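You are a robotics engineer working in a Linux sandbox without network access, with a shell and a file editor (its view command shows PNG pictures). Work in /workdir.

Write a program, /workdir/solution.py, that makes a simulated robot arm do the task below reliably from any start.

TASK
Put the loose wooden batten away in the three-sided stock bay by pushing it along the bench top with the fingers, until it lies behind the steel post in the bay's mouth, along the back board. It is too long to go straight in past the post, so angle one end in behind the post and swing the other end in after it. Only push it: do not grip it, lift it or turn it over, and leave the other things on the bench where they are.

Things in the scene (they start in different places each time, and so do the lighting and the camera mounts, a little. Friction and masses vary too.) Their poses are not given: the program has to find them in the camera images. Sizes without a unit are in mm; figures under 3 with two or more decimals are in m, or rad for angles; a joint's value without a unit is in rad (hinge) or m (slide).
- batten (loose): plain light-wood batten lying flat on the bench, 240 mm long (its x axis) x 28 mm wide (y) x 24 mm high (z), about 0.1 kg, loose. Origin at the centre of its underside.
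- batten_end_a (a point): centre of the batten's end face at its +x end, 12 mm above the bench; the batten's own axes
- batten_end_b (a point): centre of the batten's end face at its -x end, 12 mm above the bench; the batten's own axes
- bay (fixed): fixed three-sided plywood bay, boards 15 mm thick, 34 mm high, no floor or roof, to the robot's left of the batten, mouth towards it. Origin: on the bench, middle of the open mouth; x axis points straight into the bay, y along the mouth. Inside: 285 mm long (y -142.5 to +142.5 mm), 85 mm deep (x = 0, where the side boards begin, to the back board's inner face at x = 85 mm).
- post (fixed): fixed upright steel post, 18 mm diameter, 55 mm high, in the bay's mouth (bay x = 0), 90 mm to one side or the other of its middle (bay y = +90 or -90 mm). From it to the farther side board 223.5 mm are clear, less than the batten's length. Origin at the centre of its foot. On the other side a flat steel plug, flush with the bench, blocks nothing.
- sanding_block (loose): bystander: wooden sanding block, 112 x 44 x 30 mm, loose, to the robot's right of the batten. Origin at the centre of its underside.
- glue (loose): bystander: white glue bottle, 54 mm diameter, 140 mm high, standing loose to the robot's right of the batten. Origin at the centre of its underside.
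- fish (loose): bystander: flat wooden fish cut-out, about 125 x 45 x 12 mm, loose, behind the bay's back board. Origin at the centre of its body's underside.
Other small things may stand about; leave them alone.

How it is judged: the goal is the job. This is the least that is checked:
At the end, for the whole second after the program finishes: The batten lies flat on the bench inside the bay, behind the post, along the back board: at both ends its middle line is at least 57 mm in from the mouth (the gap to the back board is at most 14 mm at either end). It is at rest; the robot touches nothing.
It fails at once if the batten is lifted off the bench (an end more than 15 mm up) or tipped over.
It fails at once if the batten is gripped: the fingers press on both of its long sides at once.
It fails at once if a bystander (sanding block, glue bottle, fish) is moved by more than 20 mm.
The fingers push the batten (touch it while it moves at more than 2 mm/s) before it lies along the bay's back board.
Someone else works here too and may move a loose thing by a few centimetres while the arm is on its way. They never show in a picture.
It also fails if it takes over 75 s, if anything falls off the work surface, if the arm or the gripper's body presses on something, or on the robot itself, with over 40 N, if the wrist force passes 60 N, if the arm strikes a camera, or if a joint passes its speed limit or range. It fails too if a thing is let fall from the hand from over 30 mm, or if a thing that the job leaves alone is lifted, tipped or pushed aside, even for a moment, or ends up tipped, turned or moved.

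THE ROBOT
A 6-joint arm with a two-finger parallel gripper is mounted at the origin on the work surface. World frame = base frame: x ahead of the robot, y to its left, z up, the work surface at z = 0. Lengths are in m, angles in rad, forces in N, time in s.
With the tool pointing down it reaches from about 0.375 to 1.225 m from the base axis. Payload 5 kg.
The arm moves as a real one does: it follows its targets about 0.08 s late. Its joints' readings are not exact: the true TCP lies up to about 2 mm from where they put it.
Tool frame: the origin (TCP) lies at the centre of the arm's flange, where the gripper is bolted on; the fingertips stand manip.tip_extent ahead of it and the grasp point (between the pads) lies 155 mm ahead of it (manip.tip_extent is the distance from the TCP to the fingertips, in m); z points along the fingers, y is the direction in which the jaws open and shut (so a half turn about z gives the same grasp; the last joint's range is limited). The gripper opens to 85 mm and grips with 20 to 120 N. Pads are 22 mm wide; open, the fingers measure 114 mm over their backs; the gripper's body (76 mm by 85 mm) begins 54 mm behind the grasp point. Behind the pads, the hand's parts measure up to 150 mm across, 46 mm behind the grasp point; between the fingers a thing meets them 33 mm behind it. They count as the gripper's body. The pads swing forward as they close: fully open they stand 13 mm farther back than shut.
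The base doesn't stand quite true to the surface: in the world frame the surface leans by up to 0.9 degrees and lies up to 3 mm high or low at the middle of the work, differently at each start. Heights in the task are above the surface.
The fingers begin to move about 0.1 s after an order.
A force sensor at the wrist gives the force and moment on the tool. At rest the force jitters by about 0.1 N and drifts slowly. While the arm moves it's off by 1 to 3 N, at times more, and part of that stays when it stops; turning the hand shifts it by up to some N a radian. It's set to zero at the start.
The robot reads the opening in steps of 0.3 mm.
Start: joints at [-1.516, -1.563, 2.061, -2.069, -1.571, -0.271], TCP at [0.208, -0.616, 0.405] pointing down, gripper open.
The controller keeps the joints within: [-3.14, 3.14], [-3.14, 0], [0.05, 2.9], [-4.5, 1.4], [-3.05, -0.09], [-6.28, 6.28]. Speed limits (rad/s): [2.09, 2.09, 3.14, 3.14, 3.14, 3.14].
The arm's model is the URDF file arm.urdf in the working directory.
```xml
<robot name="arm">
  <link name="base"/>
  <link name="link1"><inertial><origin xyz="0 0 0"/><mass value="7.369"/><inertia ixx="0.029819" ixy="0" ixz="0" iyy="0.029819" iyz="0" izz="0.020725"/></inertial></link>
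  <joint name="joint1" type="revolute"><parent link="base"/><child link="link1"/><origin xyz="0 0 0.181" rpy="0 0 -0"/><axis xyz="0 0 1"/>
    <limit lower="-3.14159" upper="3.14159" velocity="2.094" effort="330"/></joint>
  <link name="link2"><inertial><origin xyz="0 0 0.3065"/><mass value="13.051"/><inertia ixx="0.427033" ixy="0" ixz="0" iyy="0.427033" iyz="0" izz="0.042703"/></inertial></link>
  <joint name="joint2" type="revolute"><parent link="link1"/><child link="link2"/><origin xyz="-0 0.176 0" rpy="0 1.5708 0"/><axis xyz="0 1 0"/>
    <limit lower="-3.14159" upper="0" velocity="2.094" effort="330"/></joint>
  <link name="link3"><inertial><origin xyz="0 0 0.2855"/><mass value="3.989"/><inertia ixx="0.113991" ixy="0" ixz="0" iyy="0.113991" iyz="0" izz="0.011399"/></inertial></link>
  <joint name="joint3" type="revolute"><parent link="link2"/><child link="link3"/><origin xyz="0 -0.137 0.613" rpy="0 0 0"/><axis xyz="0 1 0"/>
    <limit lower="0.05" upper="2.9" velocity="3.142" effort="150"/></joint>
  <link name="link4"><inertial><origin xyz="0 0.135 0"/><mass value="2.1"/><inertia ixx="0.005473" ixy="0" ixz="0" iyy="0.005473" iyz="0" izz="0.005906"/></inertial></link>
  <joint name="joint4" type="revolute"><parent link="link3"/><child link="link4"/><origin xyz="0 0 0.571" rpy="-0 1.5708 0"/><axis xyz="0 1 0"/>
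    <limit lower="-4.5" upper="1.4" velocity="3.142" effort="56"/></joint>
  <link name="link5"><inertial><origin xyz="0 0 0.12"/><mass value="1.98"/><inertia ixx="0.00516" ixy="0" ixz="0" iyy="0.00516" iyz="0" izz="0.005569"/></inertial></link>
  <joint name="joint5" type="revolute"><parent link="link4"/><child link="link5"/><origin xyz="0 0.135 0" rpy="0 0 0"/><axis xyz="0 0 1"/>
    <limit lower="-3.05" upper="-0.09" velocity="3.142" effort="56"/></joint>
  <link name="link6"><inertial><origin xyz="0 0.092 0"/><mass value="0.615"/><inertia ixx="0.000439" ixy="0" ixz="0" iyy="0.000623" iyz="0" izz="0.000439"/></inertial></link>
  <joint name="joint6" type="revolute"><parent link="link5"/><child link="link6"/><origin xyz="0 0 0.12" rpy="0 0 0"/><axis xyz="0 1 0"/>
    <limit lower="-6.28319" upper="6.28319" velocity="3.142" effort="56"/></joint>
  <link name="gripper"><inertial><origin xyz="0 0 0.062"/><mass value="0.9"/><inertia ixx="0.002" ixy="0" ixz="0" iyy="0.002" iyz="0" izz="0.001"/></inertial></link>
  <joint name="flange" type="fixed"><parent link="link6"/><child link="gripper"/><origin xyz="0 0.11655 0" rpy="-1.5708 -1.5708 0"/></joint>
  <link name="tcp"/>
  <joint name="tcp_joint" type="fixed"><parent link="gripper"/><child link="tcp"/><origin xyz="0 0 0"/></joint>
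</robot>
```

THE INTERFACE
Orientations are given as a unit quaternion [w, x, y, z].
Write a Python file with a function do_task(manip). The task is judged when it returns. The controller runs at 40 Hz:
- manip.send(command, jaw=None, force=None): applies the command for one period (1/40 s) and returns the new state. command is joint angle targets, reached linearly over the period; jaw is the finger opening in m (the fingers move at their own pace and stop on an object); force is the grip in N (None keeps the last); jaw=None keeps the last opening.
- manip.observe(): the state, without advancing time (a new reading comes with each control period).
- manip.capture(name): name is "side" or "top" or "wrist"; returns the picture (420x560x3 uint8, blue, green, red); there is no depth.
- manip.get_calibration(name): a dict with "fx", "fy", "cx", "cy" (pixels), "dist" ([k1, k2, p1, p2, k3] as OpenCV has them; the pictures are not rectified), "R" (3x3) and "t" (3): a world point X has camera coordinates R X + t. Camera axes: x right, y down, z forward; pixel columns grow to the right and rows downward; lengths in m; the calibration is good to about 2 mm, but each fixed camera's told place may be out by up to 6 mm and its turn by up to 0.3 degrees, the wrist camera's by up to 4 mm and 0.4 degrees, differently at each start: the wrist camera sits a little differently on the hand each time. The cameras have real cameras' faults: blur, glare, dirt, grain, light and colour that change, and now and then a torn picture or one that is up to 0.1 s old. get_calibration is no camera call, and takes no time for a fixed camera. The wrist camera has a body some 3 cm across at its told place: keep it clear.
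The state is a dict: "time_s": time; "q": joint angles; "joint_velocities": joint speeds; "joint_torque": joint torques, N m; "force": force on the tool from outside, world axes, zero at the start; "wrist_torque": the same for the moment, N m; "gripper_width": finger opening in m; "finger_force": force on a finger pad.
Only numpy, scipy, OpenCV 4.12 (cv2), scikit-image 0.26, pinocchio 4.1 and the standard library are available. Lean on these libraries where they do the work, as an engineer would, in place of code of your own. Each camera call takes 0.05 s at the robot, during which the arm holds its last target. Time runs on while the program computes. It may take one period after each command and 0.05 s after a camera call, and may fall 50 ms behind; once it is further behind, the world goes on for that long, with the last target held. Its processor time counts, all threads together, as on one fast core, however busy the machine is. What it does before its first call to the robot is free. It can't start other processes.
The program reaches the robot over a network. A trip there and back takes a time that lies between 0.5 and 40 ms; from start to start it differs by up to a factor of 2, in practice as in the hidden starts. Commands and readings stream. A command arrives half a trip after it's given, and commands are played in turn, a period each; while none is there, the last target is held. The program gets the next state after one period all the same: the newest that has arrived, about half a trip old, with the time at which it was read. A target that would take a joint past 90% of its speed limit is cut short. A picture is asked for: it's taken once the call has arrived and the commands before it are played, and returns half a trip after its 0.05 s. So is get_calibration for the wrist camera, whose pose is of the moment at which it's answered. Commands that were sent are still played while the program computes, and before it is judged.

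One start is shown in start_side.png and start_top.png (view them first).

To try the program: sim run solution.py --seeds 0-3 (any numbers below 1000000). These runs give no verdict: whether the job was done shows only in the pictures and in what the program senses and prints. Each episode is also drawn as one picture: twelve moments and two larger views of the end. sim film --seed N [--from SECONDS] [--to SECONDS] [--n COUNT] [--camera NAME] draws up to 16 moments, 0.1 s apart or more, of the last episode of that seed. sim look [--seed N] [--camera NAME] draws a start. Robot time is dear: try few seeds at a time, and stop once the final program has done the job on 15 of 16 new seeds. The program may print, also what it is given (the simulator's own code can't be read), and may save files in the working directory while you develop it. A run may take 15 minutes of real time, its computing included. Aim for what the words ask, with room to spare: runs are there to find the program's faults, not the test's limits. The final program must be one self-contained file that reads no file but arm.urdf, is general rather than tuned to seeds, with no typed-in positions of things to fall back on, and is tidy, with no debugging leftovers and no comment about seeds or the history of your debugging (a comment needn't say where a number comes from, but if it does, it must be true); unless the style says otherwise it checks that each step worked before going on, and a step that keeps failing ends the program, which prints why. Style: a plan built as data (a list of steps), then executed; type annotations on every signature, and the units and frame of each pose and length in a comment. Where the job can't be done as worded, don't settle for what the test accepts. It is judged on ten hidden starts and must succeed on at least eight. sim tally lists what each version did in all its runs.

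```bash
cd /workdir; ls -la; sim --help; sim run --help; sim look --help; sim film --help; nproc
```

View /workdir/start_side.png

View /workdir/start_top.png

```text
total 548
drwxr-xr-x  3 agent agent   4096 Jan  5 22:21 .
drwxr-xr-x 23 root  root    4096 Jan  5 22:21 ..
-rw-r--r--  1 agent agent   2856 Jan  1  1970 arm.urdf
drwxr-xr-x  2 agent agent   4096 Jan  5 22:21 pics
-rw-r--r--  1 agent agent 263577 Jan  1  1970 start_side.png
-rw-r--r--  1 agent agent 274695 Jan  1  1970 start_top.png
usage: sim [-h] {run,look,film,tally} ...

positional arguments:
  {run,look,film,tally}

options:
  -h, --help            show this help message and exit
usage: sim run [-h] [--seeds SEEDS] [--film] program

positional arguments:
  program

options:
  -h, --help     show this help message and exit
  --seeds SEEDS
  --film
usage: sim look [-h] [--seed SEED] [--camera CAMERA]

options:
  -h, --help       show this help message and exit
  --seed SEED
  --camera CAMERA
usage: sim film [-h] [--seed SEED] [--from START] [--to STOP] [--n N]
                [--camera CAMERA]

options:
  -h, --help       show this help message and exit
  --seed SEED
  --from START
  --to STOP
  --n N
  --camera CAMERA
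4
```

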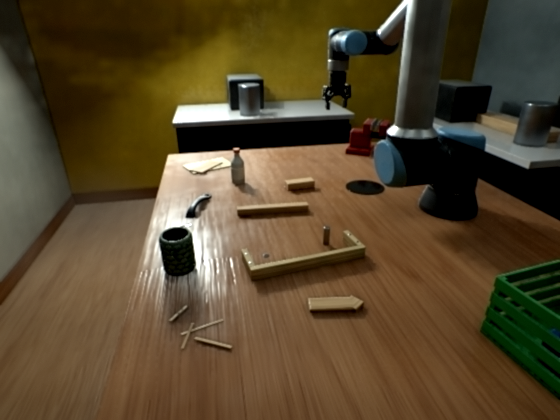

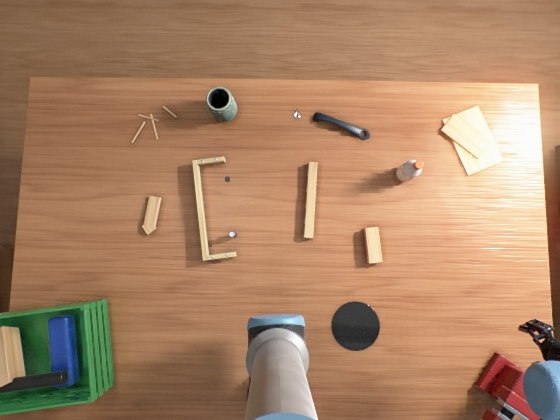

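```bash
cd /workdir; for s in 1 2 3 4 5 6 7 8; do sim look --seed $s --camera top; done; sim look --seed 1 --camera wrist; sim look --seed 1; ls pics; sim tally; python3 -c "import cv2,pinocchio,scipy,skimage;print('ok')"; python3 -c "import mujoco"; python3 -c "import matplotlib"
```

```text
picture: /workdir/pics/look_1.png
picture: /workdir/pics/look_2.png
picture: /workdir/pics/look_3.png
picture: /workdir/pics/look_4.png
picture: /workdir/pics/look_5.png
picture: /workdir/pics/look_6.png
picture: /workdir/pics/look_7.png
picture: /workdir/pics/look_8.png
picture: /workdir/pics/look_9.png
picture: /workdir/pics/look_10.png
look_1.png
look_10.png
look_2.png
look_3.png
look_4.png
look_5.png
look_6.png
look_7.png
look_8.png
look_9.png
no runs yet
ok
Traceback (most recent call last):
  File "<string>", line 1, in <module>
    import matplotlib
ModuleNotFoundError: No module named 'matplotlib'
```

```bash
cd /workdir; python3 -c "
import cv2,numpy as np
I=[cv2.imread(f'pics/look_{i}.png') for i in range(1,10)]
print([i.shape for i in I])
cv2.imwrite('m.png',np.vstack([np.hstack(I[i*3:i*3+3]) for i in range(3)]))"; python3 -c "import mujoco;print(mujoco.__version__)"; pip list 2>/dev/null
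```

View /workdir/m.png

```text
[(420, 560, 3), (420, 560, 3), (420, 560, 3), (420, 560, 3), (420, 560, 3), (420, 560, 3), (420, 560, 3), (420, 560, 3), (420, 560, 3)]
3.10.0
```

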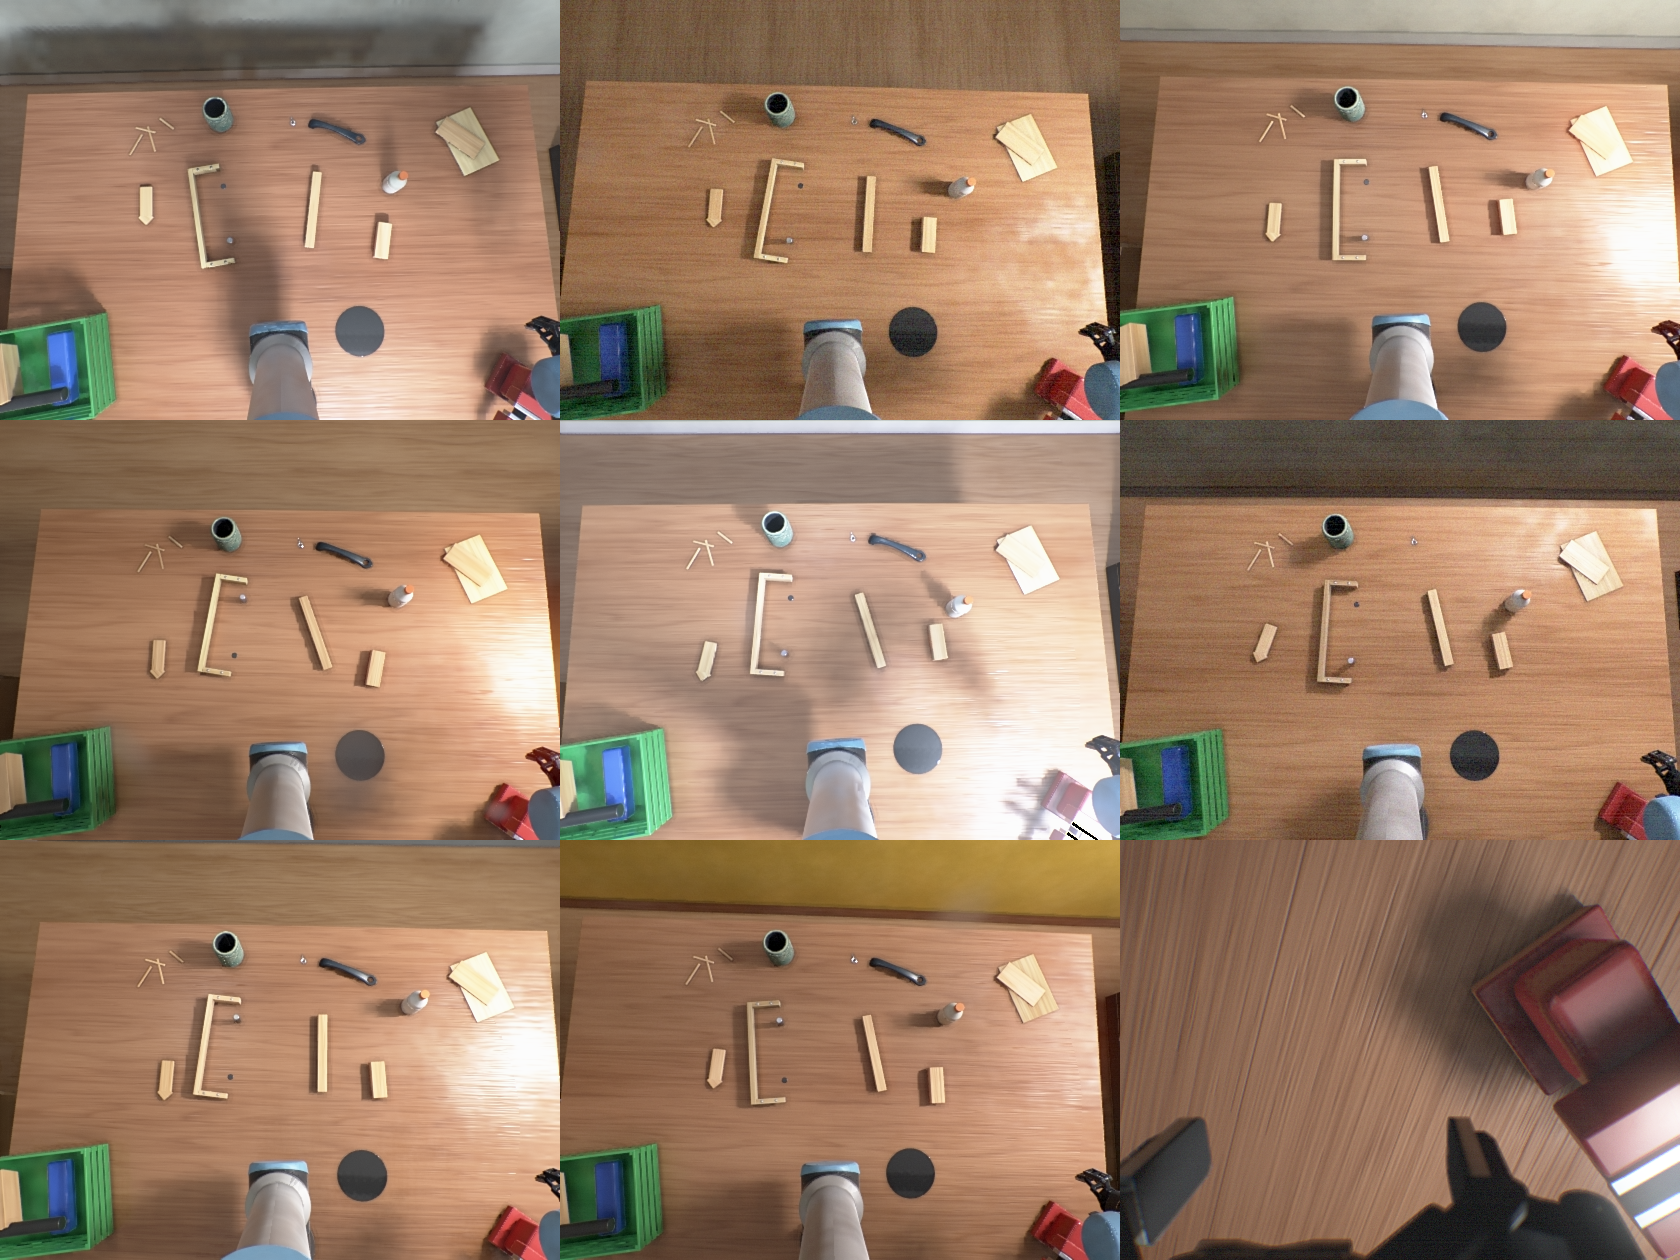

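```bash
cd /workdir; mkdir -p data; cat > survey.py <<'E'
import numpy as np, pinocchio as pin, cv2, pickle, time, os
from scipy.spatial.transform import Rotation as Ro
M=pin.buildModelFromUrdf('arm.urdf');D=M.createData();F=M.getFrameId('tcp')
def fk(q):
    pin.framesForwardKinematics(M,D,np.array(q));return D.oMf[F].copy()
def ik(p,yaw,q):
    R=Ro.from_euler('z',yaw).as_matrix()@np.diag([1,-1,-1.]);q=np.array(q)
    for i in range(30):
        T=fk(q);e=np.r_[p-T.translation,pin.log3(R@T.rotation.T)]
        if np.linalg.norm(e)<1e-6:break
        q=q+np.linalg.solve(pin.computeFrameJacobian(M,D,q,F,pin.LOCAL_WORLD_ALIGNED),e)
    return q
def do_task(m):
    np.set_printoptions(precision=4,suppress=True)
    s=m.observe();q=np.array(s['q']);T=fk(q);print(s,m.tip_extent,T)
    out=[]
    def snap(n):
        im=m.capture(n);c=m.get_calibration(n);out.append((n,im,c,fk(m.observe()['q']).homogeneous));return c
    for n in('top','side','wrist'):
        c=snap(n);R=np.array(c['R']);print(n,c,-R.T@c['t'])
    print('cam in tool',T.rotation.T@(-R.T@c['t']-T.translation),T.rotation.T@R.T)
    cur=np.r_[T.translation,np.arctan2(T.rotation[1,0],T.rotation[0,0])];print(cur)
    def go(g,t,jaw=None):
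        nonlocal cur,q
        g=np.array(g);n=int(t*40)
        for i in range(1,n+1):
            u=i/n;u=u*u*(3-2*u);p=cur+(g-cur)*u;q=ik(p[:3],p[3],q);m.send(q,jaw)
        for i in range(12):s=m.send(q)
        cur=g;print(g,q,s['force'],s['gripper_width'],fk(s['q']).translation-g[:3])
        snap('wrist');snap('top');snap('side')
    y0=np.pi/2
    go([.6,-.2,.5,y0],3)
    go([.68,0.0,.45,y0],1.5)
    go([.68,0.2,.45,y0],1.5)
    go([.68,0.2,.33,y0],1.5,0.0)
    go([.68,0.1,.45,-y0],2.5,0.06)
    go([.68,-.1,.36,-y0],1.5)
    pickle.dump(out,open('data/s%d.pkl'%(int(out[0][1].sum())%100000),'wb'))
E
sim run survey.py --seeds 4-5; ls data
```

```text
seed 4: ran (16.79 s)
  peaks (forces smoothed over 0.04 s; joint_speed as a share of its limit): {'wrist_N': 0.77, 'joint_speed': 0.57}
  printed:
    {'time_s': 0.0, 'q': array([-1.516 , -1.5633,  2.0612, -2.0688, -1.5708, -0.271 ]), 'joint_velocities': array([-0.0003,  0.0003,  0.0003, -0.0012, -0.0008,  0.0004]), 'joint_torque': array([  0.4893, -42.3049, -41.4041,  -4.129 ,  -0.0145,  -0.0212]), 'force': array([0., 0., 0.]), 'wrist_torque': array([ 0.0011, -0.0021,  0.0097]), 'finger_force': 0.0, 'gripper_width': 0.08544600000000001} 0.1734   R =
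        0.320072    -0.947393  3.03677e-06
       -0.947393    -0.320072 -7.47354e-05
     7.17758e-05  2.10437e-05           -1
      p =  0.208043 -0.615808  0.404735
    
    top {'fx': 379.93375, 'fy': 379.435, 'cx': 279.43, 'cy': 208.17, 'dist': array([-0.0513,  0.063 , -0.0003,  0.0013, -0.0217]), 'R': array([[ 0.0118, -0.9999, -0.0114],
           [-0.9895, -0.01  , -0.1444],
           [ 0.1442,  0.013 , -0.9895]]), 't': array([0.0083, 0.5821, 1.1283])} [ 0.4132 -0.0005  1.2005]
    side {'fx': 372.64500000000004, 'fy': 372.64500000000004, 'cx': 279.5, 'cy': 209.5, 'dist': array([-0.05,  0.06,  0.  ,  0.  ,  0.  ]), 'R': array([[-0.9775,  0.2106,  0.015 ],
           [ 0.0787,  0.4291, -0.8998],
           [-0.1959, -0.8783, -0.436 ]]), 't': array([0.5496, 0.0069, 1.2793])} [0.7873 1.005  0.5558]
    wrist {'fx': 402.78875, 'fy': 402.70125, 'cx': 281.285, 'cy': 206.9975, 'dist': array([ 0.007 , -0.0472, -0.0008,  0.0008,  0.0321]), 'R': array([[-0.9473, -0.3204,  0.0006],
           [-0.3077,  0.9102,  0.2772],
           [-0.0894,  0.2624, -0.9608]]), 't': array([-0.0243,  0.5893,  0.5587])} [ 0.2082 -0.6908  0.3735]
    cam in tool [0.0711 0.0239 0.0313] [[ 0.0003 -0.9608 -0.2772]
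     [ 1.      0.0002  0.0007]
     [-0.0006 -0.2772  0.9608]]
    [ 0.208  -0.6158  0.4047 -1.245 ]
    [ 0.6    -0.2     0.5     1.5708] [-0.6005 -1.6615  1.9728 -1.8822 -1.5708 -2.1713] [ 2.4266  1.0106 -0.0374] 0.08544600000000001 [0. 0. 0.]
    [0.68   0.     0.45   1.5708] [-0.2588 -1.5487  1.9581 -1.9802 -1.5708 -1.8296] [2.2292 0.9349 0.094 ] 0.08544600000000001 [ 0.  0. -0.]
    [0.68   0.2    0.45   1.5708] [ 0.038  -1.501   1.9079 -1.9777 -1.5708 -1.5328] [ 2.3199  0.931  -0.0537] 0.08544600000000001 [-0.  0.  0.]
    [0.68   0.2    0.33   1.5708] [ 0.038  -1.3955  2.029  -2.2044 -1.5708 -1.5328] [2.2725 0.9422 0.0627] 0.0 [ 0. -0. -0.]
    [ 0.68    0.1     0.45   -1.5708] [-0.1099 -1.5365  1.9455 -1.9798 -1.5708  1.4609] [-0.2584  0.3803  0.1156] 0.06006600000000001 [-0.  0. -0.]
    [ 0.68   -0.1     0.36   -1.5708] [-0.402  -1.46    2.0416 -2.1524 -1.5708  1.1688] [-0.1448  0.2295 -0.0175] 0.06006600000000001 [-0. -0. -0.]
seed 5: ran (16.79 s)
  peaks (forces smoothed over 0.04 s; joint_speed as a share of its limit): {'wrist_N': 0.77, 'joint_speed': 0.57}
  printed:
    {'time_s': 0.0, 'q': array([-1.516 , -1.5633,  2.0612, -2.0688, -1.5708, -0.271 ]), 'joint_velocities': array([ 0.0009,  0.0021, -0.0002, -0.0022,  0.0018, -0.0001]), 'joint_torque': array([ -0.4087, -41.2517, -41.7778,  -4.1424,  -0.0441,   0.0179]), 'force': array([0., 0., 0.]), 'wrist_torque': array([-0.0093, -0.0033, -0.0008]), 'finger_force': 0.0, 'gripper_width': 0.08544600000000001} 0.1734   R =
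        0.320088    -0.947388  7.45627e-06
       -0.947388    -0.320088 -0.000116461
     0.000112721  3.02139e-05           -1
      p =  0.208045 -0.615809  0.404747
    
    top {'fx': 379.93375, 'fy': 379.435, 'cx': 279.43, 'cy': 208.17, 'dist': array([-0.0513,  0.063 , -0.0003,  0.0013, -0.0217]), 'R': array([[-0.0161, -0.9999,  0.004 ],
           [-0.9904,  0.0154, -0.1374],
           [ 0.1373, -0.0062, -0.9905]]), 't': array([0.0079, 0.5703, 1.1152])} [0.4118 0.006  1.183 ]
    side {'fx': 372.64500000000004, 'fy': 372.64500000000004, 'cx': 279.5, 'cy': 209.5, 'dist': array([-0.05,  0.06,  0.  ,  0.  ,  0.  ]), 'R': array([[-0.9834,  0.1801, -0.0213],
           [ 0.097 ,  0.4233, -0.9008],
           [-0.1532, -0.8879, -0.4338]]), 't': array([0.5657, 0.0001, 1.2638])} [0.7499 1.0202 0.5604]
    wrist {'fx': 402.78875, 'fy': 402.70125, 'cx': 281.285, 'cy': 206.9975, 'dist': array([ 0.007 , -0.0472, -0.0008,  0.0008,  0.0321]), 'R': array([[-0.9473, -0.3204,  0.0006],
           [-0.3077,  0.9102,  0.2772],
           [-0.0894,  0.2624, -0.9608]]), 't': array([-0.0243,  0.5893,  0.5587])} [ 0.2082 -0.6908  0.3735]
    cam in tool [0.0711 0.0239 0.0313] [[ 0.0003 -0.9608 -0.2773]
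     [ 1.      0.0002  0.0006]
     [-0.0006 -0.2773  0.9608]]
    [ 0.208  -0.6158  0.4047 -1.245 ]
    [ 0.6    -0.2     0.5     1.5708] [-0.6005 -1.6615  1.9728 -1.8822 -1.5708 -2.1713] [ 0.1804 -1.8972 -0.2285] 0.08544600000000001 [ 0.  0. -0.]
    [0.68   0.     0.45   1.5708] [-0.2588 -1.5487  1.9581 -1.9802 -1.5708 -1.8296] [ 0.4608 -2.1894 -0.1625] 0.08544600000000001 [ 0.  0. -0.]
    [0.68   0.2    0.45   1.5708] [ 0.038  -1.501   1.9079 -1.9777 -1.5708 -1.5328] [ 0.2955 -2.031  -0.1178] 0.08544600000000001 [-0.  0.  0.]
    [0.68   0.2    0.33   1.5708] [ 0.038  -1.3955  2.029  -2.2044 -1.5708 -1.5328] [ 0.4432 -1.8415  0.1009] 0.0 [ 0.  0. -0.]
    [ 0.68    0.1     0.45   -1.5708] [-0.1099 -1.5365  1.9455 -1.9798 -1.5708  1.4609] [0.4354 0.0898 0.0208] 0.06006600000000001 [ 0. -0.  0.]
    [ 0.68   -0.1     0.36   -1.5708] [-0.402  -1.46    2.0416 -2.1524 -1.5708  1.1688] [ 0.281  -0.0392  0.1149] 0.06006600000000001 [-0. -0. -0.]
seed 4 drawn, picture: /workdir/pics/film_2_4.png
seed 5 drawn, picture: /workdir/pics/film_2_5.png
2 run
s19621.pkl
s69848.pkl
```

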